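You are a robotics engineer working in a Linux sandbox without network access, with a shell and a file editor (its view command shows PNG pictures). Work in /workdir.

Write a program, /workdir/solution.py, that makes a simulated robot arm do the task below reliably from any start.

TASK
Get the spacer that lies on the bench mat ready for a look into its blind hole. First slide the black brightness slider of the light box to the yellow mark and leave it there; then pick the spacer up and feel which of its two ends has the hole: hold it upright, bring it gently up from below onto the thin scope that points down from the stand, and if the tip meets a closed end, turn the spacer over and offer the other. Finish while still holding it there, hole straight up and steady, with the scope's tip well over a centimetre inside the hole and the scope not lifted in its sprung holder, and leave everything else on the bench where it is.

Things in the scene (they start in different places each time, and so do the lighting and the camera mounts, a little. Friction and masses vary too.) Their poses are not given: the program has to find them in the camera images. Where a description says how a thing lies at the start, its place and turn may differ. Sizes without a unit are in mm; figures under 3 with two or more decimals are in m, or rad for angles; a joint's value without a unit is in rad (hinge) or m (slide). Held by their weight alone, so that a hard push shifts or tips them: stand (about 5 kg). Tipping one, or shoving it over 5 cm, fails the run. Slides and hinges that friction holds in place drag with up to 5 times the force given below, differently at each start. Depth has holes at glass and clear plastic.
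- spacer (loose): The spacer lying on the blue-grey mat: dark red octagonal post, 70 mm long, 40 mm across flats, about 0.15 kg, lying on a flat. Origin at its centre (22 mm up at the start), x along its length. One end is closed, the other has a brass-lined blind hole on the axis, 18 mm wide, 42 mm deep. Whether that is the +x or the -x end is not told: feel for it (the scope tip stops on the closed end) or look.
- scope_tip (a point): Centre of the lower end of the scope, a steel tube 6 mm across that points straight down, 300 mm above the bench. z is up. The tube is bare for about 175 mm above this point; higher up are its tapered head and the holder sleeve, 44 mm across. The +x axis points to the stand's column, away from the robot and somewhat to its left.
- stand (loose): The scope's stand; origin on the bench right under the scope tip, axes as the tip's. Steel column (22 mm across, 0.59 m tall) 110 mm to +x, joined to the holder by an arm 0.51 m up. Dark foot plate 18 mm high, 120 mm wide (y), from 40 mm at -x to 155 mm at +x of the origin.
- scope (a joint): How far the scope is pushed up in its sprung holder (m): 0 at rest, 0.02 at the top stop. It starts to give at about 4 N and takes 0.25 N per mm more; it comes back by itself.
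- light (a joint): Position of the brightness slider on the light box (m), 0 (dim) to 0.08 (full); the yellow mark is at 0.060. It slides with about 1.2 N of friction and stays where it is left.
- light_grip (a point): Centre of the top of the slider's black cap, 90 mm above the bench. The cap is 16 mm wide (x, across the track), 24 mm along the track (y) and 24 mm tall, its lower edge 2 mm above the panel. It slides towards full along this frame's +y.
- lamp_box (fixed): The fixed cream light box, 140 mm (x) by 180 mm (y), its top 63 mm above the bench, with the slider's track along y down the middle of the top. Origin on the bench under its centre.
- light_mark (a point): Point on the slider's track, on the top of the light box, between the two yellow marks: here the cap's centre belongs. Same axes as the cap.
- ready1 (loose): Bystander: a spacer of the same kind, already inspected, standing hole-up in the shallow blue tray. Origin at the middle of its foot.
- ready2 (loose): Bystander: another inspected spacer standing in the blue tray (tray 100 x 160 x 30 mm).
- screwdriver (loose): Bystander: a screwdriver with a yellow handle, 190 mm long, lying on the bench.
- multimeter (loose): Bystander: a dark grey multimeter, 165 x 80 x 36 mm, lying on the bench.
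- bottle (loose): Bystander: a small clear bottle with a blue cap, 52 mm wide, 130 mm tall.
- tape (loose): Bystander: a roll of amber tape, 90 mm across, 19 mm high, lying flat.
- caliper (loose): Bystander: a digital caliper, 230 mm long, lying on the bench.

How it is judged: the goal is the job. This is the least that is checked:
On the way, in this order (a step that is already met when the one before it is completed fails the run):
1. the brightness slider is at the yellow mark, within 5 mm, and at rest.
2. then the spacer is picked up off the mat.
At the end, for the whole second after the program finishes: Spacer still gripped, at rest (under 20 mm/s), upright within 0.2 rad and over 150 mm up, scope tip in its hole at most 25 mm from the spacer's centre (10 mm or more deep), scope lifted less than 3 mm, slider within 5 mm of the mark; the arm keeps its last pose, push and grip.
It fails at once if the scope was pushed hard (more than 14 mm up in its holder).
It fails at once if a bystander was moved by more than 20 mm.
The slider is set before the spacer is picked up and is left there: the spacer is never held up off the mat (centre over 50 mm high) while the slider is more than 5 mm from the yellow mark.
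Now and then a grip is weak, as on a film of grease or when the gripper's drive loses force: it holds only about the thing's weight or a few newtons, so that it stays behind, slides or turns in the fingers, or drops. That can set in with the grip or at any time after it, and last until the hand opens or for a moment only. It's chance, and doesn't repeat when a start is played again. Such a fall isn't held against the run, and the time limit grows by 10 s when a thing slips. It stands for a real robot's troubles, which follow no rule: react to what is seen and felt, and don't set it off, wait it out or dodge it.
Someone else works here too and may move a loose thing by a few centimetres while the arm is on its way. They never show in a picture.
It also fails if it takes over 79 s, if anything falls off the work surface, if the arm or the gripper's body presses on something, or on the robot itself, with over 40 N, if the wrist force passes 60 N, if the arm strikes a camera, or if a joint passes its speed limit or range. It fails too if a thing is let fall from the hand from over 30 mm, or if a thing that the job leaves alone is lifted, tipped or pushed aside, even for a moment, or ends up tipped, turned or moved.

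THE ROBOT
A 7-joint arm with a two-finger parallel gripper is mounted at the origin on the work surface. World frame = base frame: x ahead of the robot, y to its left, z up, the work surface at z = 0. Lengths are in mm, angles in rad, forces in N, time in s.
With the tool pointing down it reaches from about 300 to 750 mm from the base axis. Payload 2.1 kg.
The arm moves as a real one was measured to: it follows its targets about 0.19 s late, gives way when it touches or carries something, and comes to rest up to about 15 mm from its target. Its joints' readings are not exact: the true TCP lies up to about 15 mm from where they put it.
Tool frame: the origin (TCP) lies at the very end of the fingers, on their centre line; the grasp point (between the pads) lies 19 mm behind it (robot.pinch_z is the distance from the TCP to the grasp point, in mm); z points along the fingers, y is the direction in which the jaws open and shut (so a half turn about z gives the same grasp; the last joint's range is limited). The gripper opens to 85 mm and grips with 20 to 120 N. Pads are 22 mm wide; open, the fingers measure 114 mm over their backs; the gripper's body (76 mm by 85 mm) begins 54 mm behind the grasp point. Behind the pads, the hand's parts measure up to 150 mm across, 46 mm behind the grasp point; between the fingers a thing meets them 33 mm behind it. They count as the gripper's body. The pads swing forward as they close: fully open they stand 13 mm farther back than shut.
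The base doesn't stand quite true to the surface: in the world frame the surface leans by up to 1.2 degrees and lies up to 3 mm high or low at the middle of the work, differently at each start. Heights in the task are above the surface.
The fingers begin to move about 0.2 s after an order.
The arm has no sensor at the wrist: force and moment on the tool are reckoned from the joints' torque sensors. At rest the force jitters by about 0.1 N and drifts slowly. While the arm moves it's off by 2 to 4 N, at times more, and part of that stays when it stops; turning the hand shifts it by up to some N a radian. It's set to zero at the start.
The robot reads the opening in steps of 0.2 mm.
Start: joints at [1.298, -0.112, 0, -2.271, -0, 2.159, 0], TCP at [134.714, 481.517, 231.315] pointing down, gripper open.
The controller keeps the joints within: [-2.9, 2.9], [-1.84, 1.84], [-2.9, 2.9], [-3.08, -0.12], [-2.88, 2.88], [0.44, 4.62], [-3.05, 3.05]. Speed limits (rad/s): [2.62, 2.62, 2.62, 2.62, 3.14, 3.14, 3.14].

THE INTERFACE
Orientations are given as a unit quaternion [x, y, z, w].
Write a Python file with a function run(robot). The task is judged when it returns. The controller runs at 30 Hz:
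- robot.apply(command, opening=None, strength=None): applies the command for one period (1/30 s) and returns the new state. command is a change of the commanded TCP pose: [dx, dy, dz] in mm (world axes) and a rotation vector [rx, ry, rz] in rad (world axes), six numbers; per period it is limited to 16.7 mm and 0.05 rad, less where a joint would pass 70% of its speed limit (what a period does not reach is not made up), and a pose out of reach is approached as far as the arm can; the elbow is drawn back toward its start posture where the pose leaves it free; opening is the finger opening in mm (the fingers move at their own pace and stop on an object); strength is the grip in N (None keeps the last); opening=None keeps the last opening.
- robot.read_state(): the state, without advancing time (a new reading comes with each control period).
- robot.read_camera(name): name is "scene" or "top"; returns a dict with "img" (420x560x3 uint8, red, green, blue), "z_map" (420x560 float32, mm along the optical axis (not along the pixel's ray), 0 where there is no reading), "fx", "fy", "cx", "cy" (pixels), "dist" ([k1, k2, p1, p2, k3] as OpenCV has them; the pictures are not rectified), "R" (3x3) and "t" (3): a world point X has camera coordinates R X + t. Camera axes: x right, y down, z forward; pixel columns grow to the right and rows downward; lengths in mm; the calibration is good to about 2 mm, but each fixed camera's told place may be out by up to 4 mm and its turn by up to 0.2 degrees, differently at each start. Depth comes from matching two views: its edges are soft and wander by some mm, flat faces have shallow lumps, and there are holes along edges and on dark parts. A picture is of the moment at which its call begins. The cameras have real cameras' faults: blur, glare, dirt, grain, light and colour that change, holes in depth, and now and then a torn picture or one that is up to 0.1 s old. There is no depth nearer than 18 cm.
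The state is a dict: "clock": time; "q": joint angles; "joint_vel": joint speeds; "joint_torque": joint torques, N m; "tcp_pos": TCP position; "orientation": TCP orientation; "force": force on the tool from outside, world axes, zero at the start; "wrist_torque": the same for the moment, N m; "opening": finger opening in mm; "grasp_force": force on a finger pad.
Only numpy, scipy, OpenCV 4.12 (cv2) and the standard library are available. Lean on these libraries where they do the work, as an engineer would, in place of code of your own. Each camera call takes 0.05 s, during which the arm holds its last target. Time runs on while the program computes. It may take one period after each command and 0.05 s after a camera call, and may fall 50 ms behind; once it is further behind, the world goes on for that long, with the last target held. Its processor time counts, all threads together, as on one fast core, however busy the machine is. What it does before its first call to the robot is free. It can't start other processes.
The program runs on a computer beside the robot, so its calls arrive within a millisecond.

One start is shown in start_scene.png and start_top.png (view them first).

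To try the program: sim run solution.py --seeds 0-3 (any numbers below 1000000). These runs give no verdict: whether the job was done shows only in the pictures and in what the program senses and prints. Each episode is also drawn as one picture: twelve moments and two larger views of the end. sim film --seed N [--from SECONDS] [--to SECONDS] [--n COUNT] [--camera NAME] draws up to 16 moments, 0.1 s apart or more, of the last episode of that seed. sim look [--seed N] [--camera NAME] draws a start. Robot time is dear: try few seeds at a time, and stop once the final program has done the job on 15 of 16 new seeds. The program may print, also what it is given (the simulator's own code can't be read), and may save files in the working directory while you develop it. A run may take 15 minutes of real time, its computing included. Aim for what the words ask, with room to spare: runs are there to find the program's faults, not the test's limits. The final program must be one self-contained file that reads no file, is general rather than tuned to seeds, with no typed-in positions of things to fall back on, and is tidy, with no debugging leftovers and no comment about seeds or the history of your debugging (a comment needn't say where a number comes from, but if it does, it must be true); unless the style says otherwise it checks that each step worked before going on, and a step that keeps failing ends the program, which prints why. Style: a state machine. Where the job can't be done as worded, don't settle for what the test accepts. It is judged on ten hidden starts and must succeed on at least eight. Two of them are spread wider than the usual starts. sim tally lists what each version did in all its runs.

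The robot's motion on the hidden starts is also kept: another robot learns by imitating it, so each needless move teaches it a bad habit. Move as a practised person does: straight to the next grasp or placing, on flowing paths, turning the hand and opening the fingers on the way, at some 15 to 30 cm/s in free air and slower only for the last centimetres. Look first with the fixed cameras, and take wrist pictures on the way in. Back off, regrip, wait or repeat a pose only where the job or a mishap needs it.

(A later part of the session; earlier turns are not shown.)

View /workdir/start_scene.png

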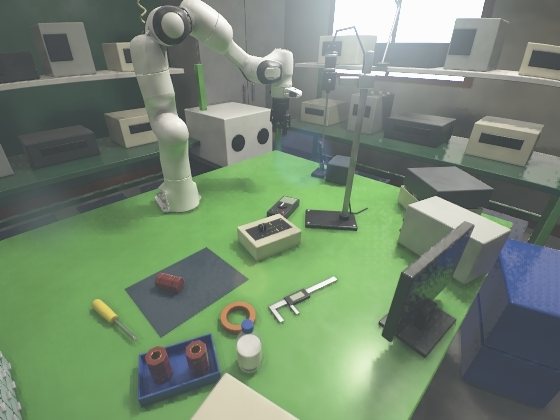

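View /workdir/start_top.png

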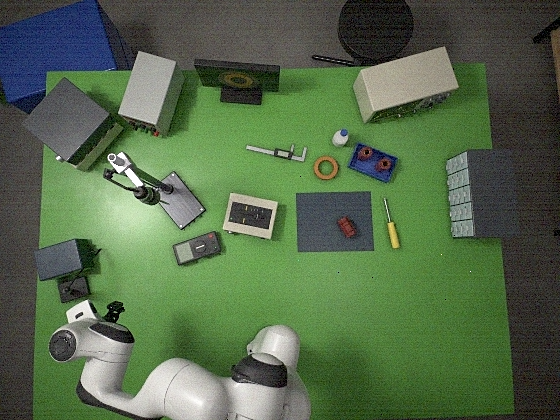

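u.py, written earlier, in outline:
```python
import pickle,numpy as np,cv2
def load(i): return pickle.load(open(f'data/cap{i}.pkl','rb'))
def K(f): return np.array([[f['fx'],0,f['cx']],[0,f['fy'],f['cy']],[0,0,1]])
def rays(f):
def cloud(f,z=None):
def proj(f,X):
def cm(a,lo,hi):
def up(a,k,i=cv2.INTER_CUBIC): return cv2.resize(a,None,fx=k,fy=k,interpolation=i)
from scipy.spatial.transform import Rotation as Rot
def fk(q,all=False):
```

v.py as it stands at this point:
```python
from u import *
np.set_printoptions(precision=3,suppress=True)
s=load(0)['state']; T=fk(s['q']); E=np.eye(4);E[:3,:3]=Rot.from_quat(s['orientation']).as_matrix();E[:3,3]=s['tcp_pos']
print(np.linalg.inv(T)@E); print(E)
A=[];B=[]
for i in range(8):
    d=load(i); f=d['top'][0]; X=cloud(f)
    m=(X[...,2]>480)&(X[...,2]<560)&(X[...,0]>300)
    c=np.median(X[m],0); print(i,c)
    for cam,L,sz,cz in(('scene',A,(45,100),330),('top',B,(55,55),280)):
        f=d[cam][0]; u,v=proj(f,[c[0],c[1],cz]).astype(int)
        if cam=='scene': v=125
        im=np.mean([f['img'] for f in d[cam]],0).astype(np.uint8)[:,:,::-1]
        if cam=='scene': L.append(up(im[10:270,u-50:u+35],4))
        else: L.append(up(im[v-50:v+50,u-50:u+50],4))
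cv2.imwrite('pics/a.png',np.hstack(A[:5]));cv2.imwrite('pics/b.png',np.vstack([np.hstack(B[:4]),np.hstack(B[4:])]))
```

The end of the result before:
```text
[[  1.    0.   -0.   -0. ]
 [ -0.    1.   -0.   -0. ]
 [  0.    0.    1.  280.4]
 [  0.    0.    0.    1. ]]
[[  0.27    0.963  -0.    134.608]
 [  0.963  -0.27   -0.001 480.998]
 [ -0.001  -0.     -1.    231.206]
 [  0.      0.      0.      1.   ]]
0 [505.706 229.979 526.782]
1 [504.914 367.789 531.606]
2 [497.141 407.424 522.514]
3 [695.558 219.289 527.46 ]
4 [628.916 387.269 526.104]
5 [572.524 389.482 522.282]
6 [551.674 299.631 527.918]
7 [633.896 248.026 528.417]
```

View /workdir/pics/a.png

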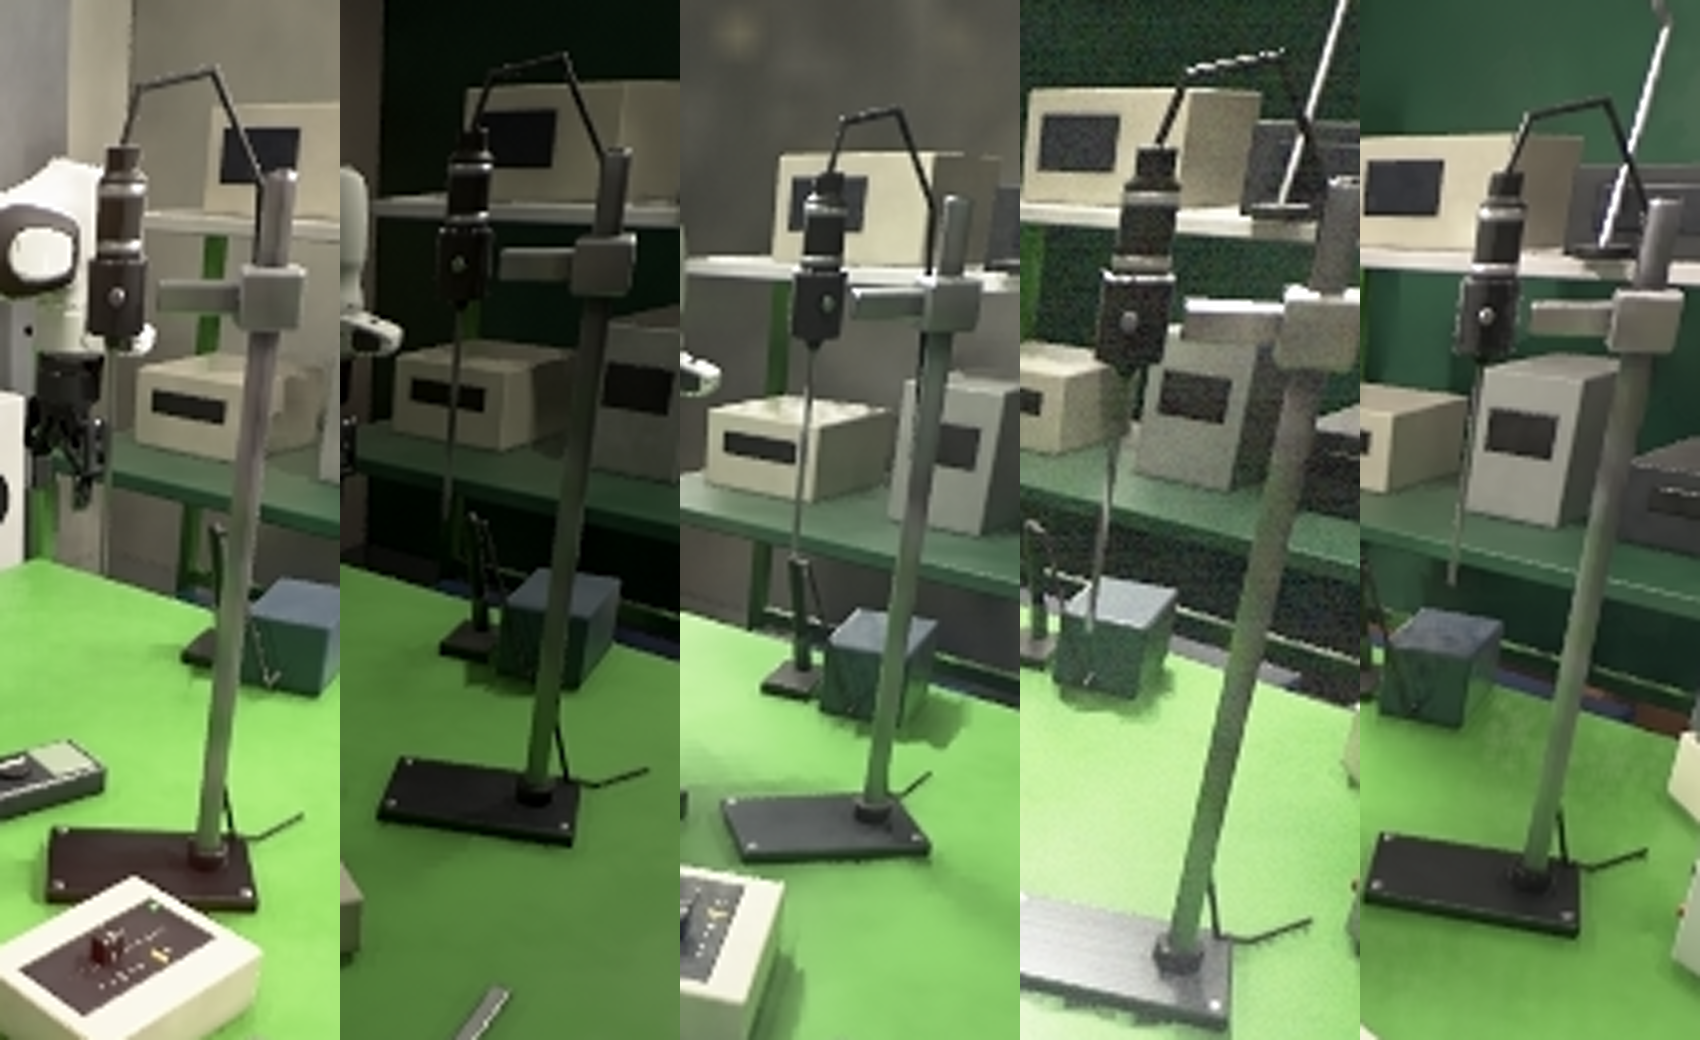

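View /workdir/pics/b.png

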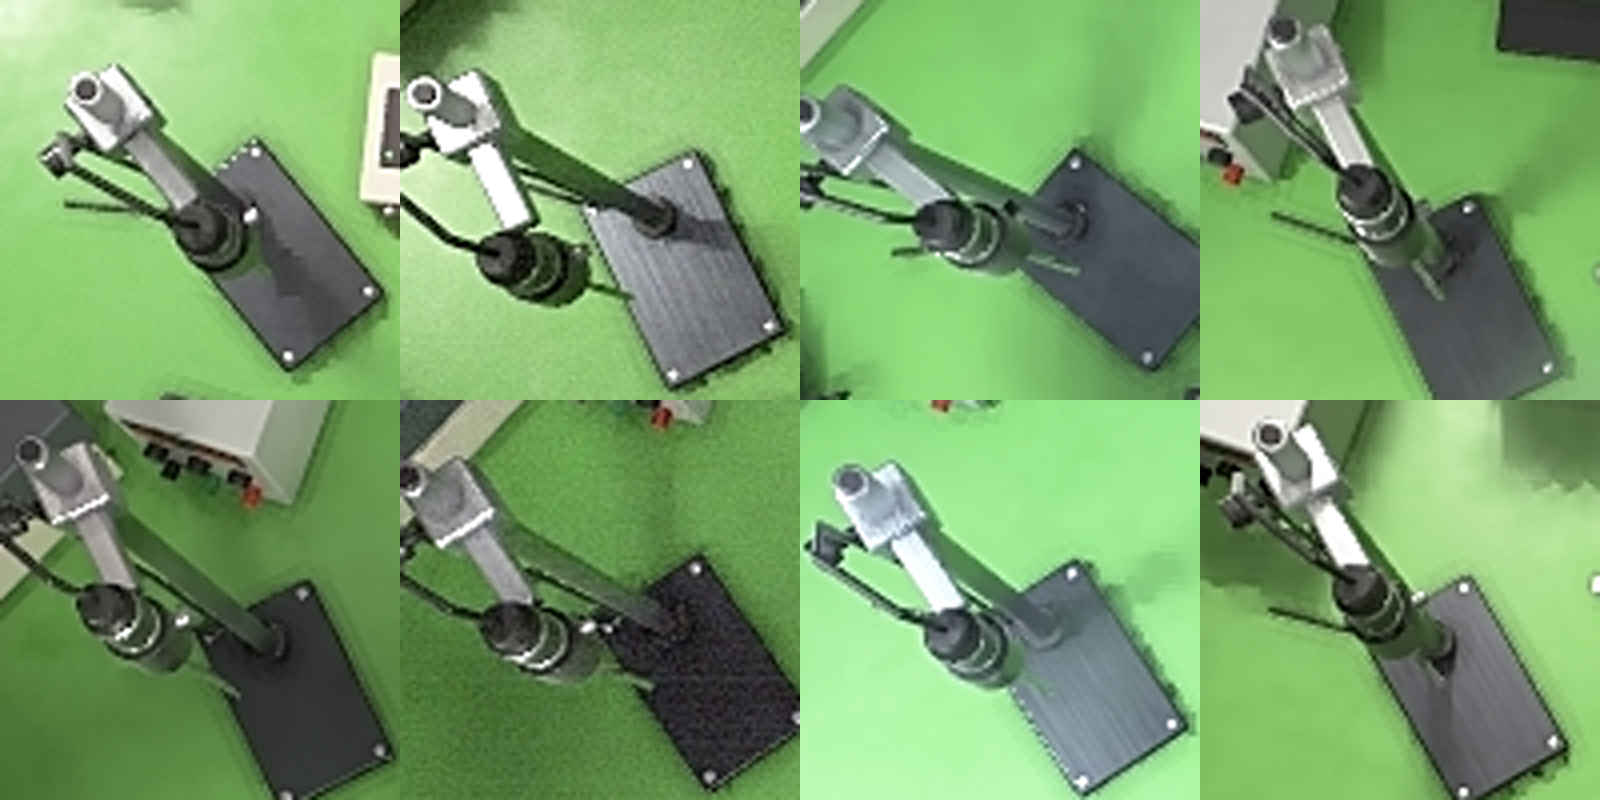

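```bash
cd /workdir; cat >> u.py <<'E'
Q0=np.array([1.298,-.112,0,-2.271,0,2.159,0])
def tcp(q):
    Ts=fk(q,True);T=Ts[-1];p=T[:3,3]+280.4*T[:3,2]
    J=np.array([np.r_[np.cross(t[:3,2],p-t[:3,3])/1000,t[:3,2]] for t in Ts]).T
    return p,T[:3,:3],J
def follow(q,p1,R1,n=60,k=.03):
    p0,R0,_=tcp(q); rv=Rot.from_matrix(R1@R0.T).as_rotvec(); qs=[]
    for s in np.linspace(0,1,n):
        pd=p0+(p1-p0)*s;Rd=Rot.from_rotvec(rv*s).as_matrix()@R0
        for it in range(2):
            p,R,J=tcp(q); e=np.r_[(pd-p)/1000,Rot.from_matrix(Rd@R.T).as_rotvec()]
            Jp=J.T@np.linalg.inv(J@J.T+1e-4*np.eye(6))
            q=q+Jp@e+(np.eye(7)-Jp@J)@(Q0-q)*k/2
        qs.append(q)
    return np.array(qs)
def down(a): return np.array([[np.cos(a),np.sin(a),0],[np.sin(a),-np.cos(a),0],[0,0,-1]])
def level(az,s):
    z=np.array([np.cos(az),np.sin(az),0]);x=np.array([0,0,s]);return np.c_[x,np.cross(z,x),z]
E
cat > v.py <<'E'
from u import *
np.set_printoptions(precision=2,suppress=True,linewidth=200)
for g in(90,-90):
  q=follow(Q0,np.array([500,50,100]),down(0))[-1]
  q=follow(q,np.array([450,-220,60]),down(np.radians(g)))[-1]; print('grasp',g,q)
  for tip in([450,180],[440,370],[650,180],[600,350]):
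    for az in(45,60,75):
      for s in(1,-1):
        if g==-90 and az!=60: continue
        qs=follow(q,np.array(tip+[240]),level(np.radians(az),s))
        print(tip,az,s,qs[-1],'len',abs(np.diff(qs,axis=0)).sum(0).max().round(2),'maxrate',(abs(np.diff(qs,axis=0)).max()*60).round(1),'wrist',fk(qs[-1],True)[4][:3,3].round())
E
python3 v.py
```

```text
grasp 90 [ 0.09  0.23 -0.53 -2.39  0.22  2.58 -2.18]
[450, 180] 45 1 [ 0.65 -0.21 -0.69 -2.95  2.27  1.9  -2.96] len 2.05 maxrate 2.7 wrist [241.  -7. 327.]
[450, 180] 45 -1 [ 0.92  0.97 -0.87 -2.66 -0.41  5.25 -2.62] len 2.67 maxrate 7.2 wrist [283. -49. 164.]
[450, 180] 60 1 [ 0.54 -0.04 -0.71 -2.8   1.9   1.72 -2.8 ] len 1.67 maxrate 2.2 wrist [284. -48. 323.]
[450, 180] 60 -1 [ 0.15 -0.03 -0.32 -2.8   1.9   1.71 -5.94] len 3.76 maxrate 14.6 wrist [284. -48. 323.]
[450, 180] 75 1 [ 0.34  0.14 -0.58 -2.6   1.63  1.51 -2.72] len 1.41 maxrate 1.7 wrist [342. -81. 320.]
[450, 180] 75 -1 [ 0.33  0.14 -0.57 -2.6   1.63  1.51 -5.86] len 3.68 maxrate 10.6 wrist [342. -81. 320.]
[440, 370] 45 1 [ 0.88 -0.03 -0.24 -2.78  2.98  1.96 -3.09] len 2.76 maxrate 3.8 wrist [238. 175. 328.]
[440, 370] 45 -1 [ 0.79 -0.03 -0.15 -2.78 -3.3   1.96  0.06] len 3.62 maxrate 55.7 wrist [238. 175. 328.]
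[440, 370] 60 1 [ 0.86  0.02 -0.41 -2.72  2.51  1.89 -2.9 ] len 2.29 maxrate 3.0 wrist [282. 138. 326.]
[440, 370] 60 -1 [ 1.34  1.05 -0.96 -2.45 -0.24  5.03 -2.4 ] len 2.45 maxrate 11.9 wrist [351.  98. 175.]
[440, 370] 75 1 [ 0.74  0.13 -0.43 -2.6   2.12  1.76 -2.75] len 1.9 maxrate 2.4 wrist [335. 108. 321.]
[440, 370] 75 -1 [ 0.43  0.12 -0.12 -2.6   2.1   1.79 -5.91] len 3.73 maxrate 13.9 wrist [336. 107. 322.]
[650, 180] 45 1 [ 0.41  0.3  -0.4  -2.35  2.34  1.86 -2.7 ] len 2.12 maxrate 2.4 wrist [425.   8. 320.]
[650, 180] 45 -1 [ 0.73  0.36 -0.73 -2.37  2.4   1.78 -5.77] len 3.59 maxrate 21.8 wrist [421.  12. 317.]
[650, 180] 60 1 [ 0.21  0.4  -0.31 -2.19  2.01  1.71 -2.58] len 1.79 maxrate 2.0 wrist [469. -39. 315.]
[650, 180] 60 -1 [ 0.49  0.46 -0.61 -2.2   2.09  1.61 -5.68] len 3.5 maxrate 12.4 wrist [466. -38. 312.]
[650, 180] 75 1 [ 0.02  0.54 -0.19 -1.95  1.72  1.57 -2.48] len 1.5 maxrate 1.7 wrist [525. -77. 309.]
[650, 180] 75 -1 [ 0.3   0.59 -0.51 -1.96  1.84  1.43 -5.6 ] len 3.41 maxrate 9.8 wrist [524. -76. 308.]
[600, 350] 45 1 [ 0.76  0.27 -0.35 -2.37  2.73  2.02 -2.86] len 2.51 maxrate 2.9 wrist [384. 169. 325.]
[600, 350] 45 -1 [ 1.07  1.01 -0.83 -2.15 -0.2   4.69 -2.45] len 2.1 maxrate 12.4 wrist [442. 112. 172.]
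[600, 350] 60 1 [ 0.58  0.33 -0.31 -2.28  2.34  1.89 -2.69] len 2.12 maxrate 2.4 wrist [427. 126. 319.]
[600, 350] 60 -1 [ 0.75  0.36 -0.48 -2.29  2.37  1.85 -5.8 ] len 3.62 maxrate 16.2 wrist [424. 128. 318.]
[600, 350] 75 1 [ 0.39  0.44 -0.22 -2.12  2.    1.75 -2.57] len 1.78 maxrate 1.9 wrist [481.  92. 314.]
[600, 350] 75 -1 [ 0.62  0.47 -0.47 -2.13  2.07  1.66 -5.67] len 3.49 maxrate 11.4 wrist [479.  92. 312.]
grasp -90 [ 0.44  0.32 -0.86 -2.38  0.44  2.55  0.81]
[450, 180] 60 1 [ 1.26 -1.75 -2.1  -2.84 -1.03  3.09 -1.1 ] len 2.68 maxrate 10.8 wrist [242. -24. 200.]
[450, 180] 60 -1 [ 0.64 -0.04 -0.81 -2.8   1.89  1.72  0.34] len 1.45 maxrate 2.2 wrist [284. -48. 323.]
[440, 370] 60 1 [ 0.81  0.7  -0.4  -2.5  -0.54  4.86  0.21] len 2.36 maxrate 5.1 wrist [316. 118. 154.]
[440, 370] 60 -1 [ 0.97  0.02 -0.52 -2.72  2.51  1.89  0.24] len 2.07 maxrate 3.0 wrist [282. 138. 325.]
[650, 180] 60 1 [ 0.48  0.46 -0.6  -2.2   2.08  1.61 -2.54] len 3.34 maxrate 11.4 wrist [467. -38. 313.]
[650, 180] 60 -1 [ 0.25  0.41 -0.36 -2.19  2.02  1.69  0.57] len 1.58 maxrate 1.9 wrist [469. -39. 314.]
[600, 350] 60 1 [ 0.76  0.36 -0.49 -2.29  2.37  1.85 -2.66] len 3.46 maxrate 15.4 wrist [424. 128. 318.]
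[600, 350] 60 -1 [ 0.61  0.34 -0.33 -2.29  2.34  1.88  0.45] len 1.9 maxrate 2.4 wrist [426. 126. 319.]
```

```bash
cd /workdir; cat > exp1.py <<'E'
import numpy as np, pickle
from scipy.spatial.transform import Rotation as Rot
def down(a): return Rot.from_matrix([[np.cos(a),np.sin(a),0],[np.sin(a),-np.cos(a),0],[0,0,-1]])
def level(az,s):
    z=np.array([np.cos(az),np.sin(az),0]);x=np.array([0,0,s]);return Rot.from_matrix(np.c_[x,np.cross(z,x),z])
def run(robot):
    s=robot.read_state(); C={'p':s['tcp_pos'].copy(),'R':Rot.from_quat(s['orientation'])}; log=[]; pics=[]
    def step(p,R,op=None):
        s=robot.apply(np.r_[p-C['p'],(R*C['R'].inv()).as_rotvec()],op); C['p']=p;C['R']=R
        log.append((s,p,R.as_quat()))
    def move(p,R,T,hold=0.8,op=None,rv=None):
        p0,R0=C['p'],C['R']; p=np.array(p,float); rv=(R*R0.inv()).as_rotvec() if rv is None else rv; n=int(T*30)
        for i in range(1,n+1):
            u=i/n;u=u**3*(10-15*u+6*u*u); step(p0+(p-p0)*u,Rot.from_rotvec(rv*u)*R0,op)
        for i in range(int(hold*30)): step(C['p'],C['R'])
    def pic(): pics.append((robot.read_state(),robot.read_camera('scene'),robot.read_camera('top')))
    pic()
    move([350,250,200],down(0.3),1.5,0,45)
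    move([600,25,125],down(-np.pi/2),2.2,1.2); pic()
    for k in range(3): move(C['p']+[0,3,0],C['R'],.2,.6)
    move(C['p']+[0,30,0],C['R'],1,.8)
    move([450,-220,100],down(-np.pi/2),1.8,1,85);pic()
    move([400,-100,200],down(-np.pi/2),1,0,40)
    move([470,170,240],level(1.05,-1),2.5,1.2);pic()
    for k in range(3): move(C['p']+[0,0,3],C['R'],.2,.6)
    for k in range(3): move(C['p']+[3,0,0],C['R'],.2,.6)
    move(C['p'],level(1.05,1),4,1,rv=-np.pi*C['R'].as_matrix()[:,2]);pic()
    pickle.dump((log,pics),open('/workdir/data/exp1.pkl','wb'))
E
sim run exp1.py --seeds 0; cat > v.py <<'E'
from u import *
np.set_printoptions(precision=1,suppress=True,linewidth=200)
log,pics=pickle.load(open('data/exp1.pkl','rb'))
for i,(s,p,q) in enumerate(log):
    if i%6==0: print('%.2f'%s['clock'],p,s['tcp_pos']-p,np.degrees((Rot.from_quat(s['orientation'])*Rot.from_quat(q).inv()).as_rotvec()),s['force'],s['q'][4:],s['opening'])
r=[]
for s,a,b in pics:
    col=[]
    for f in(a,b):
        im=up(f['img'][:,:,::-1],4); R=Rot.from_quat(s['orientation']).as_matrix()
        uv=proj(f,s['tcp_pos']+np.array([[0,0,0],[30,0,0],[0,30,0],[0,0,-100]])@R.T)*4+1.5
        for k,c in zip((1,2,3),((0,0,255),(0,255,255),(255,0,0))): cv2.line(im,tuple(uv[0].astype(int)),tuple(uv[k].astype(int)),c,1)
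        col.append(cv2.getRectSubPix(im,(380,480),tuple(uv[3])))
    r.append(np.vstack(col))
cv2.imwrite('pics/a.png',np.hstack(r))
E
python3 v.py
```

View /workdir/pics/a.png

```text
seed 0: ran (28.2 s)
  peaks (forces smoothed over 0.04 s; joint_speed as a share of its limit): {'wrist_N': 1.58, 'joint_speed': 0.47}
seed 0 drawn, picture: /workdir/pics/film_9_0.png
1 run
0.13 [134.6 481.  231.2] [-0.  0.  0.] [ 0. -0.  0.] [-0.1 -0.1  0. ] [ 0.   2.2 -0. ] 85.47
0.33 [140.9 474.2 230.3] [-6.2  6.7  0.9] [-0.   0.   1.7] [-0.4 -0.1 -0. ] [-0.   2.2  0. ] 81.9
0.53 [166.6 446.7 226.6] [-24.5  28.3   1.3] [-0.4  0.2  6.8] [-1.2  1.  -0.7] [0.  2.2 0. ] 54.18
0.73 [211.4 398.7 220.1] [-40.8  49.8   1.1] [-1.1  0.9 11.5] [ 0.7  2.3 -2. ] [-0.   2.2  0.1] 44.94
0.93 [264.5 341.6 212.4] [-43.8  58.2   3.1] [-1.2  1.4 13.7] [ 1.7 -0.3 -1.5] [-0.   2.2  0.1] 44.94
1.13 [311.6 291.1 205.6] [-35.7  48.    3.9] [-0.9  1.5 12.4] [ 3.7 -1.1 -1.7] [-0.   2.2  0.2] 44.94
1.33 [340.9 259.8 201.3] [-21.9  26.6   2.4] [-0.4  1.5  8.2] [ 4.2 -3.5 -0.2] [-0.1  2.2  0.3] 44.94
1.53 [349.8 250.2 200. ] [-7.3  5.9  0.3] [-0.1  1.4  3.3] [ 4.6 -4.3 -0.4] [-0.1  2.2  0.3] 44.94
1.73 [350.5 249.5 199.8] [-1.8 -1.4  0.1] [-0.   1.3  1.2] [ 5.3 -3.2 -1.6] [-0.1  2.2  0.3] 44.94
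1.93 [356.8 243.8 197.9] [-7.7  4.1  2.1] [-0.1  1.2  3.1] [ 5.6 -2.6 -1.7] [-0.1  2.2  0.4] 44.94
2.13 [373.9 228.5 192.8] [-18.9  13.    6.8] [-0.   0.9  7.3] [ 4.5 -2.5 -2.7] [-0.1  2.2  0.4] 44.94
2.33 [402.5 202.8 184.3] [-31.5  20.7  10.4] [ 0.1  0.6 12. ] [ 4.7 -4.4 -1.2] [-0.1  2.3  0.5] 44.94
2.53 [440. 169. 173.] [-43.8  26.2  12.4] [-0.1  0.3 16. ] [ 4.1 -6.5 -0.1] [-0.1  2.3  0.6] 44.94
2.73 [482.1 131.1 160.4] [-50.   28.6  15.5] [-0.2  0.1 18.4] [ 4.5 -9.2 -1.4] [-0.1  2.3  0.8] 44.94
2.93 [523.2  94.1 148. ] [-51.1  27.9  16.8] [-0.1  0.1 19. ] [ 5.4 -9.6 -0.6] [-0.   2.3  0.9] 44.94
3.13 [558.2  62.6 137.5] [-47.   23.3  15.3] [-0.   0.2 17.2] [  2.9 -13.8  -1.3] [0.  2.3 1.1] 44.94
3.33 [583.1  40.2 130.1] [-37.   15.7  11.3] [-0.1  0.2 13.3] [  0.9 -12.9  -0.6] [0.1 2.3 1.3] 44.94
3.53 [596.3  28.3 126.1] [-23.6   6.7   5.5] [-0.4 -0.1  8.7] [ -0.8 -12.1  -0.8] [0.1 2.3 1.4] 44.94
3.73 [599.9  25.1 125. ] [-11.3  -2.3   0.4] [-0.7 -0.3  4.6] [ -0.6 -13.6  -2. ] [0.1 2.3 1.5] 44.94
3.93 [600.  25. 125.] [-5.6 -4.2 -1.7] [-0.7 -0.4  2.8] [ -1.8 -14.   -0.8] [0.1 2.3 1.5] 44.94
4.13 [600.  25. 125.] [-4.5 -1.9 -1.7] [-0.4 -0.4  2.4] [ -1.5 -13.8  -0.4] [0.1 2.3 1.5] 44.94
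4.33 [600.  25. 125.] [-4.2 -0.7 -2. ] [-0.1 -0.4  2.2] [ -1.4 -13.5  -1. ] [0.1 2.3 1.5] 44.94
4.53 [600.  25. 125.] [-4.1  0.2 -2.4] [ 0.3 -0.3  2. ] [ -1.4 -13.9  -1. ] [0.1 2.3 1.5] 44.94
4.73 [600.  25. 125.] [-4.   1.1 -2.7] [ 0.5 -0.3  1.9] [ -1.7 -13.9  -0.9] [0.1 2.3 1.5] 44.94
4.93 [600.  25. 125.] [-3.8  1.3 -3. ] [ 0.6 -0.3  1.9] [ -1.7 -13.8  -1.1] [0.1 2.3 1.5] 44.94
5.23 [600.   27.4 125. ] [-3.7 -1.1 -3.2] [ 0.6 -0.3  1.9] [ -1.9 -14.2  -0.7] [0.1 2.3 1.5] 44.94
5.43 [600.  28. 125.] [-3.6  0.3 -3.3] [ 0.6 -0.2  1.9] [ -1.7 -14.3  -1. ] [0.1 2.3 1.5] 44.94
5.63 [600.  28. 125.] [-3.6  1.9 -3.4] [ 0.6 -0.2  1.9] [ -1.8 -14.2  -1. ] [0.1 2.3 1.5] 44.94
5.83 [600.  28. 125.] [-3.5  1.4 -3.5] [ 0.6 -0.2  1.9] [ -1.6 -14.1  -1.2] [0.1 2.3 1.5] 44.94
6.03 [600.   30.4 125. ] [-3.5 -1.1 -3.6] [ 0.6 -0.2  1.9] [ -1.4 -14.2  -1.2] [0.1 2.3 1.5] 44.94
6.23 [600.  31. 125.] [-3.4  0.3 -3.7] [ 0.6 -0.2  1.9] [ -1.  -14.5  -1.4] [0.1 2.3 1.5] 44.94
6.43 [600.  31. 125.] [-3.4  1.8 -3.7] [ 0.6 -0.2  1.9] [ -0.8 -14.   -1.2] [0.1 2.3 1.5] 44.94
6.63 [600.  31. 125.] [-3.4  1.4 -3.8] [ 0.6 -0.2  1.9] [ -0.9 -13.8  -1.2] [0.1 2.3 1.5] 44.94
6.83 [600.   33.4 125. ] [-3.3 -1.2 -3.9] [ 0.6 -0.2  1.9] [ -1.1 -13.6  -1.3] [0.1 2.3 1.5] 44.94
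7.03 [600.  34. 125.] [-3.3  0.3 -3.8] [ 0.6 -0.2  1.9] [ -1.2 -14.   -1.6] [0.1 2.3 1.6] 44.94
7.23 [600.  34. 125.] [-3.4  1.8 -3.9] [ 0.6 -0.2  1.9] [ -1.3 -13.2  -1.1] [0.1 2.3 1.6] 44.94
7.43 [600.  34. 125.] [-3.3  1.4 -3.9] [ 0.6 -0.2  1.9] [ -1.1 -13.7  -1.2] [0.1 2.3 1.6] 44.94
7.63 [600.   34.6 125. ] [-3.3  0.6 -3.9] [ 0.6 -0.2  1.9] [ -0.9 -13.5  -1.2] [0.  2.3 1.6] 44.94
7.83 [600.   40.3 125. ] [-3.3 -4.1 -3.9] [ 0.6 -0.2  1.8] [ -0.7 -13.5  -1.1] [0.  2.3 1.6] 44.94
8.03 [600.   50.9 125. ] [-3.4 -8.9 -3.7] [ 0.6 -0.2  1.8] [ -0.5 -13.8  -0.8] [0.  2.3 1.6] 44.94
8.23 [600.   60.3 125. ] [-3.5 -8.4 -3.2] [ 0.8 -0.2  1.8] [ -1.2 -14.2  -0. ] [0.  2.3 1.6] 44.94
8.43 [600.   63.9 125. ] [-3.7 -3.4 -2.7] [ 0.8 -0.3  1.8] [ -1.9 -14.4   0.3] [0.  2.3 1.6] 44.94
8.63 [600.  64. 125.] [-3.8 -0.1 -2.5] [ 0.8 -0.3  1.8] [ -1.3 -14.2  -0.3] [0.  2.3 1.6] 44.94
8.83 [600.  64. 125.] [-3.8 -0.2 -2.5] [ 0.8 -0.3  1.8] [ -1.3 -14.2  -0.1] [0.  2.3 1.6] 44.94
9.03 [600.  64. 125.] [-3.8 -0.3 -2.5] [ 0.8 -0.3  1.8] [ -1.4 -14.4  -0. ] [0.  2.3 1.6] 44.94
9.23 [600.  64. 125.] [-3.8 -0.2 -2.5] [ 0.7 -0.3  1.8] [ -1.5 -14.4   0.1] [0.  2.3 1.6] 44.94
9.43 [599.5  63.  124.9] [-3.3  1.  -2.4] [ 0.7 -0.3  1.8] [ -1.4 -14.4   0. ] [0.  2.3 1.6] 44.94
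9.63 [592.9  50.6 123.8] [ 3.2 12.9 -1.3] [ 0.7 -0.3  1.8] [ -1.5 -14.   -0.1] [0.  2.3 1.6] 63.0
9.83 [576.3  19.1 121. ] [18.1 33.9 -0.8] [0.5 0.  1. ] [ -0.  -13.3   0.6] [0.  2.3 1.6] 85.05
10.03 [550.5 -29.8 116.7] [29.6 49.1 -3.3] [0.3 1.1 0.4] [ -2.2 -12.2  -1.5] [0.  2.3 1.6] 85.05
10.23 [519.8 -87.9 111.6] [36.4 52.3 -3.1] [0.1 1.4 0.2] [ -0.5 -14.2  -1. ] [0.  2.4 1.5] 85.05
10.43 [ 490.1 -144.   106.7] [34.1 46.2 -2.1] [-0.   1.5  0.1] [ -0.9 -13.8  -1.6] [0.  2.4 1.4] 85.05
10.63 [ 467.  -187.8  102.8] [24.4 33.4 -2. ] [0.  1.5 0.1] [ -0.8 -14.9  -0.3] [0.  2.4 1.3] 85.05
10.83 [ 453.9 -212.7  100.6] [12.2 17.2 -2.7] [0.1 1.5 0.2] [ -2.  -14.1   0.5] [0.  2.5 1.2] 85.05
11.03 [ 450.1 -219.9  100. ] [ 2.6  3.2 -3.7] [0.1 1.4 0.3] [ -1.4 -14.   -1.8] [0.  2.5 1.1] 85.05
11.23 [ 450. -220.  100.] [-0.6 -1.8 -4.3] [0.1 1.4 0.4] [ -2.  -14.1  -2.2] [0.  2.5 1.1] 85.05
11.43 [ 450. -220.  100.] [ 0.1 -0.4 -4.3] [0.2 1.3 0.6] [ -2.1 -13.7  -2.2] [0.  2.5 1.1] 85.05
11.63 [ 450. -220.  100.] [ 0.5  0.3 -4.4] [0.2 1.3 0.7] [ -2.3 -13.9  -2. ] [0.  2.5 1.1] 85.05
11.83 [ 450. -220.  100.] [ 0.5  0.3 -4.4] [0.3 1.3 0.6] [ -2.  -13.9  -2.2] [0.  2.5 1.1] 85.05
12.03 [ 450. -220.  100.] [ 0.6  0.5 -4.4] [0.4 1.2 0.6] [ -1.7 -14.1  -2.4] [0.  2.5 1.1] 85.05
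12.33 [ 449.  -217.7  101.9] [ 1.7 -1.6 -6.3] [0.5 1.2 0.6] [ -1.8 -13.8  -2.1] [0.  2.5 1.1] 85.05
12.53 [ 439.5 -194.8  121. ] [ 11.1 -21.3 -23.6] [0.5 1.  0.8] [ -0.8 -14.3  -2.6] [0.  2.5 1.1] 68.25
12.73 [ 421.9 -152.5  156.2] [ 25.3 -43.3 -44.5] [0.8 0.6 1.5] [ -1.2 -14.5  -1.9] [0.  2.5 1.1] 40.32
12.93 [ 406.1 -114.6  187.8] [ 29.6 -38.7 -40.6] [1.1 0.6 1.8] [ -0.9 -14.7  -0.6] [0.  2.4 1.2] 39.900000000000006
13.13 [ 400.1 -100.3  199.7] [ 19.8 -13.3 -14.9] [0.8 0.3 2.1] [ -1.4 -13.    0.3] [0.  2.3 1.3] 39.900000000000006
13.33 [400.1 -99.6 200.1] [ 7.5 -0.6  0.3] [ 0.3 -0.2  2.1] [ -3.2 -14.5  -0.3] [0.  2.3 1.3] 39.900000000000006
13.53 [401.3 -94.8 200.8] [ 1.7 -4.3 -1.6] [-1.3  0.3  2.5] [ -2.9 -13.4  -0.6] [0.  2.3 1.3] 39.900000000000006
13.73 [404.8 -81.5 202.7] [ -1.9 -15.4  -4.3] [-4.7  1.2  2.8] [ -1.4 -14.4  -1. ] [0.  2.3 1.3] 39.900000000000006
13.93 [410.8 -58.3 206.2] [ -3.8 -24.8  -6.7] [-8.   2.1  2.6] [ -3.  -14.1  -1.3] [0.1 2.3 1.3] 39.900000000000006
14.13 [419.1 -26.4 210.9] [ -5.5 -32.7  -8.2] [-10.7   2.8   3.1] [ -2.2 -13.4  -2.3] [0.3 2.2 1.2] 39.900000000000006
14.33 [428.9  11.5 216.5] [ -7.5 -38.1  -8.3] [-12.5   3.3   3.5] [ -2.2 -14.2  -3.7] [0.5 2.2 1.1] 39.900000000000006
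14.53 [439.4  51.8 222.5] [-10.  -38.9  -6.4] [-13.2   3.2   3.8] [ -2.7 -13.2  -3.9] [0.8 2.2 1. ] 39.900000000000006
14.73 [449.4  90.4 228.2] [-11.9 -35.4  -4.5] [-12.6   3.    3.7] [ -2.6 -11.4  -6. ] [1.1 2.2 0.8] 39.900000000000006
14.93 [458.  123.6 233.1] [-12.8 -28.8  -3.3] [-10.9   2.6   3.4] [-1.5 -9.5 -7.2] [1.3 2.1 0.7] 39.900000000000006
15.13 [464.4 148.3 236.8] [-11.8 -20.4  -2.1] [-8.5  2.   2.9] [-3.6 -8.7 -6.8] [1.6 1.9 0.5] 39.900000000000006
15.33 [468.2 163.2 239. ] [ -8.9 -13.6  -1.4] [-5.8  1.3  2. ] [-1.6 -7.6 -7.3] [1.7 1.8 0.4] 39.900000000000006
15.53 [469.8 169.3 239.9] [-5.4 -6.7 -2.4] [-3.3  0.6  1.2] [-2.1 -7.9 -8.1] [1.8 1.8 0.4] 39.900000000000006
15.73 [470. 170. 240.] [-4.1 -0.1 -4. ] [-1.8  0.3  0.8] [ 0.6 -6.5 -7.6] [1.9 1.7 0.4] 39.900000000000006
15.93 [470. 170. 240.] [-3.6  1.  -3.9] [-1.5  0.2  0.7] [-0.4 -5.8 -7.8] [1.9 1.7 0.4] 39.900000000000006
16.13 [470. 170. 240.] [-3.2 -0.  -3.5] [-1.4  0.2  0.6] [-0.7 -5.8 -7.6] [1.9 1.7 0.4] 39.900000000000006
16.33 [470. 170. 240.] [-3.2 -0.1 -3.5] [-1.4  0.2  0.6] [-0.8 -5.8 -7.5] [1.9 1.7 0.4] 39.900000000000006
16.53 [470. 170. 240.] [-3.3 -0.  -3.5] [-1.4  0.2  0.6] [-0.7 -5.8 -7.7] [1.9 1.7 0.4] 39.900000000000006
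16.73 [470. 170. 240.] [-3.2 -0.  -3.5] [-1.4  0.2  0.6] [-0.7 -5.6 -7.7] [1.9 1.7 0.4] 39.900000000000006
17.03 [470.  170.  240.1] [-3.2 -0.  -3.6] [-1.4  0.2  0.6] [-0.6 -5.8 -7.7] [1.9 1.7 0.4] 39.900000000000006
17.23 [470. 170. 243.] [-3.2 -0.  -6.4] [-1.4  0.2  0.6] [-0.7 -5.9 -7.6] [1.9 1.7 0.4] 39.900000000000006
17.43 [470. 170. 243.] [-3.3  0.1 -6.4] [-1.4  0.2  0.6] [-0.6 -6.  -7.9] [1.9 1.7 0.4] 39.900000000000006
17.63 [470. 170. 243.] [-3.3  0.1 -6.4] [-1.4  0.2  0.6] [-0.7 -6.1 -8.1] [1.9 1.7 0.4] 39.900000000000006
17.83 [470.  170.  243.1] [-3.2  0.  -6.5] [-1.4  0.2  0.6] [-0.9 -6.  -8.1] [1.9 1.7 0.4] 39.900000000000006
18.03 [470. 170. 246.] [-3.2  0.1 -9.4] [-1.4  0.2  0.6] [-0.7 -6.1 -7.8] [1.9 1.7 0.4] 39.900000000000006
18.23 [470. 170. 246.] [-3.2  0.1 -9.1] [-1.4  0.2  0.6] [-0.8 -6.3 -8. ] [1.9 1.7 0.4] 39.900000000000006
18.43 [470. 170. 246.] [-3.2  0.1 -8.9] [-1.4  0.1  0.6] [-0.8 -6.4 -8. ] [1.9 1.7 0.4] 39.900000000000006
18.63 [470.  170.  246.1] [-3.2  0.1 -9. ] [-1.4  0.1  0.6] [-0.6 -6.5 -8.2] [1.9 1.7 0.4] 39.900000000000006
18.83 [470. 170. 249.] [ -3.1   0.1 -11.4] [-1.4  0.1  0.6] [-0.8 -6.3 -8.2] [1.9 1.7 0.4] 39.900000000000006
19.03 [470. 170. 249.] [-2.6  0.2 -9.1] [-1.4 -0.2  0.6] [ 0.1 -7.3 -8.1] [1.9 1.7 0.4] 39.900000000000006
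19.23 [470. 170. 249.] [-2.5  0.2 -8.4] [-1.4 -0.3  0.6] [ 0.2 -6.8 -8. ] [1.9 1.7 0.4] 39.900000000000006
19.43 [470.1 170.  249. ] [-2.6  0.2 -8.4] [-1.4 -0.3  0.6] [ 0.1 -6.9 -8.1] [1.9 1.7 0.4] 39.900000000000006
19.63 [473. 170. 249.] [-5.4  0.2 -8.3] [-1.4 -0.3  0.6] [ 0.2 -6.7 -8.1] [1.9 1.7 0.4] 39.900000000000006
19.83 [473. 170. 249.] [-4.8  0.2 -7.8] [-1.4 -0.4  0.6] [ 0.  -6.8 -7.8] [1.9 1.7 0.4] 39.900000000000006
20.03 [473. 170. 249.] [-4.7  0.3 -7.7] [-1.4 -0.4  0.6] [-0.  -6.9 -7.7] [1.9 1.7 0.4] 39.900000000000006
20.23 [473.1 170.  249. ] [-4.8  0.2 -7.7] [-1.4 -0.4  0.6] [ 0.  -6.8 -7.7] [1.9 1.7 0.4] 39.900000000000006
20.43 [476. 170. 249.] [-7.2  0.2 -7.3] [-1.4 -0.5  0.6] [ 0.3 -7.1 -7.9] [1.9 1.7 0.4] 39.900000000000006
20.63 [476. 170. 249.] [-5.7  0.3 -5.9] [-1.4 -0.7  0.6] [ 0.8 -6.9 -8.1] [1.9 1.7 0.4] 39.900000000000006
20.83 [476. 170. 249.] [-5.5  0.3 -5.7] [-1.4 -0.7  0.6] [ 0.8 -6.8 -7.7] [1.9 1.7 0.4] 39.900000000000006
21.03 [476.1 170.  249. ] [-5.6  0.3 -5.7] [-1.4 -0.7  0.6] [ 0.8 -6.7 -7.9] [1.9 1.7 0.4] 39.900000000000006
21.23 [479. 170. 249.] [-8.   0.2 -5.4] [-1.4 -0.7  0.5] [ 0.6 -6.7 -7.5] [1.9 1.7 0.4] 39.900000000000006
21.43 [479. 170. 249.] [-6.6  0.3 -4. ] [-1.4 -0.9  0.6] [ 0.3 -5.9 -7.3] [1.9 1.7 0.4] 39.900000000000006
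21.63 [479. 170. 249.] [-6.4  0.3 -3.9] [-1.4 -1.   0.6] [ 0.2 -5.9 -7.6] [1.9 1.7 0.4] 39.900000000000006
21.83 [479. 170. 249.] [-6.4  0.3 -3.9] [-1.4 -1.   0.6] [ 0.2 -5.6 -7.5] [1.9 1.7 0.4] 39.900000000000006
22.03 [479. 170. 249.] [-6.4  0.3 -3.9] [-1.3 -0.7  0.6] [ 0.3 -5.7 -7.4] [1.9 1.7 0.4] 39.900000000000006
22.23 [479. 170. 249.] [-6.2  0.3 -3.7] [-0.5  0.7  0.5] [-0.1 -5.5 -7.5] [1.9 1.7 0.4] 39.900000000000006
22.43 [479. 170. 249.] [-5.6  0.3 -3.1] [0.7 2.8 0.5] [ 0.5 -5.2 -7.3] [1.9 1.7 0.3] 39.900000000000006
22.63 [479. 170. 249.] [-5.5  0.3 -3. ] [1.9 4.9 0.5] [ 0.2 -6.5 -7.9] [1.9 1.7 0.3] 39.900000000000006
22.83 [479. 170. 249.] [-5.5  0.3 -3. ] [3.2 7.1 0.5] [ 0.6 -5.9 -7.1] [1.9 1.7 0.2] 39.900000000000006
23.03 [479. 170. 249.] [-5.5  0.3 -3. ] [4.4 9.2 0.5] [ 0.8 -9.1 -6.1] [1.9 1.7 0. ] 39.900000000000006
23.23 [479. 170. 249.] [-5.5  0.3 -3. ] [ 5.4 11.1  0.5] [ 1.  -7.6 -5.4] [ 1.9  1.7 -0.2] 39.900000000000006
23.43 [479. 170. 249.] [-5.5  0.3 -3. ] [ 6.3 12.6  0.5] [ 2.4 -8.6 -4.4] [ 1.9  1.7 -0.4] 39.900000000000006
23.63 [479. 170. 249.] [-5.5  0.3 -3. ] [ 6.9 13.7  0.5] [  3.3 -10.9  -3.4] [ 1.9  1.7 -0.7] 39.900000000000006
23.83 [479. 170. 249.] [-5.5  0.3 -3. ] [ 7.2 14.2  0.5] [ 4.8 -9.9 -2.2] [ 1.9  1.7 -0.9] 39.900000000000006
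24.03 [479. 170. 249.] [-5.5  0.3 -3. ] [ 7.2 14.2  0.5] [ 5.4 -9.9 -0.2] [ 1.9  1.7 -1.2] 39.900000000000006
24.23 [479. 170. 249.] [-5.5  0.3 -3. ] [ 6.9 13.6  0.5] [  5.1 -10.1   2.9] [ 1.9  1.7 -1.5] 39.900000000000006
24.43 [479. 170. 249.] [-5.5  0.3 -3. ] [ 6.2 12.5  0.5] [  2.7 -10.2   5.7] [ 1.9  1.7 -1.8] 39.900000000000006
24.63 [479. 170. 249.] [-5.5  0.3 -3. ] [ 5.3 10.9  0.5] [ 1.1 -7.1  6.2] [ 1.9  1.7 -2.1] 39.900000000000006
24.83 [479. 170. 249.] [-5.5  0.3 -3. ] [4.3 9.  0.5] [-0.2 -7.1  6.5] [ 1.9  1.7 -2.3] 39.900000000000006
25.03 [479. 170. 249.] [-5.5  0.3 -3. ] [3.  6.9 0.5] [-0.3 -7.5  6.3] [ 1.9  1.7 -2.5] 39.900000000000006
25.23 [479. 170. 249.] [-5.5  0.3 -3. ] [1.8 4.7 0.5] [-1.9 -6.7  6. ] [ 1.9  1.7 -2.6] 39.900000000000006
25.43 [479. 170. 249.] [-5.5  0.3 -3. ] [0.7 2.7 0.5] [-1.5 -5.9  7.2] [ 1.9  1.7 -2.7] 39.900000000000006
25.63 [479. 170. 249.] [-5.5  0.3 -3. ] [-0.2  1.1  0.6] [-2.3 -6.3  7.7] [ 1.9  1.7 -2.7] 39.900000000000006
25.83 [479. 170. 249.] [-5.5  0.3 -3. ] [-0.8  0.2  0.6] [-2.4 -6.1  8.4] [ 1.9  1.7 -2.8] 39.900000000000006
26.03 [479. 170. 249.] [-5.5  0.3 -3. ] [-0.9 -0.1  0.6] [-2.4 -6.   8.7] [ 1.9  1.7 -2.8] 39.900000000000006
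26.23 [479. 170. 249.] [-5.5  0.3 -3. ] [-0.9 -0.1  0.6] [-2.5 -6.2  8.5] [ 1.9  1.7 -2.8] 39.900000000000006
26.43 [479. 170. 249.] [-5.5  0.3 -3. ] [-0.9 -0.1  0.6] [-2.5 -6.1  8.5] [ 1.9  1.7 -2.8] 39.900000000000006
26.63 [479. 170. 249.] [-5.5  0.3 -3. ] [-0.9 -0.1  0.6] [-2.5 -6.2  8.4] [ 1.9  1.7 -2.8] 39.900000000000006
```

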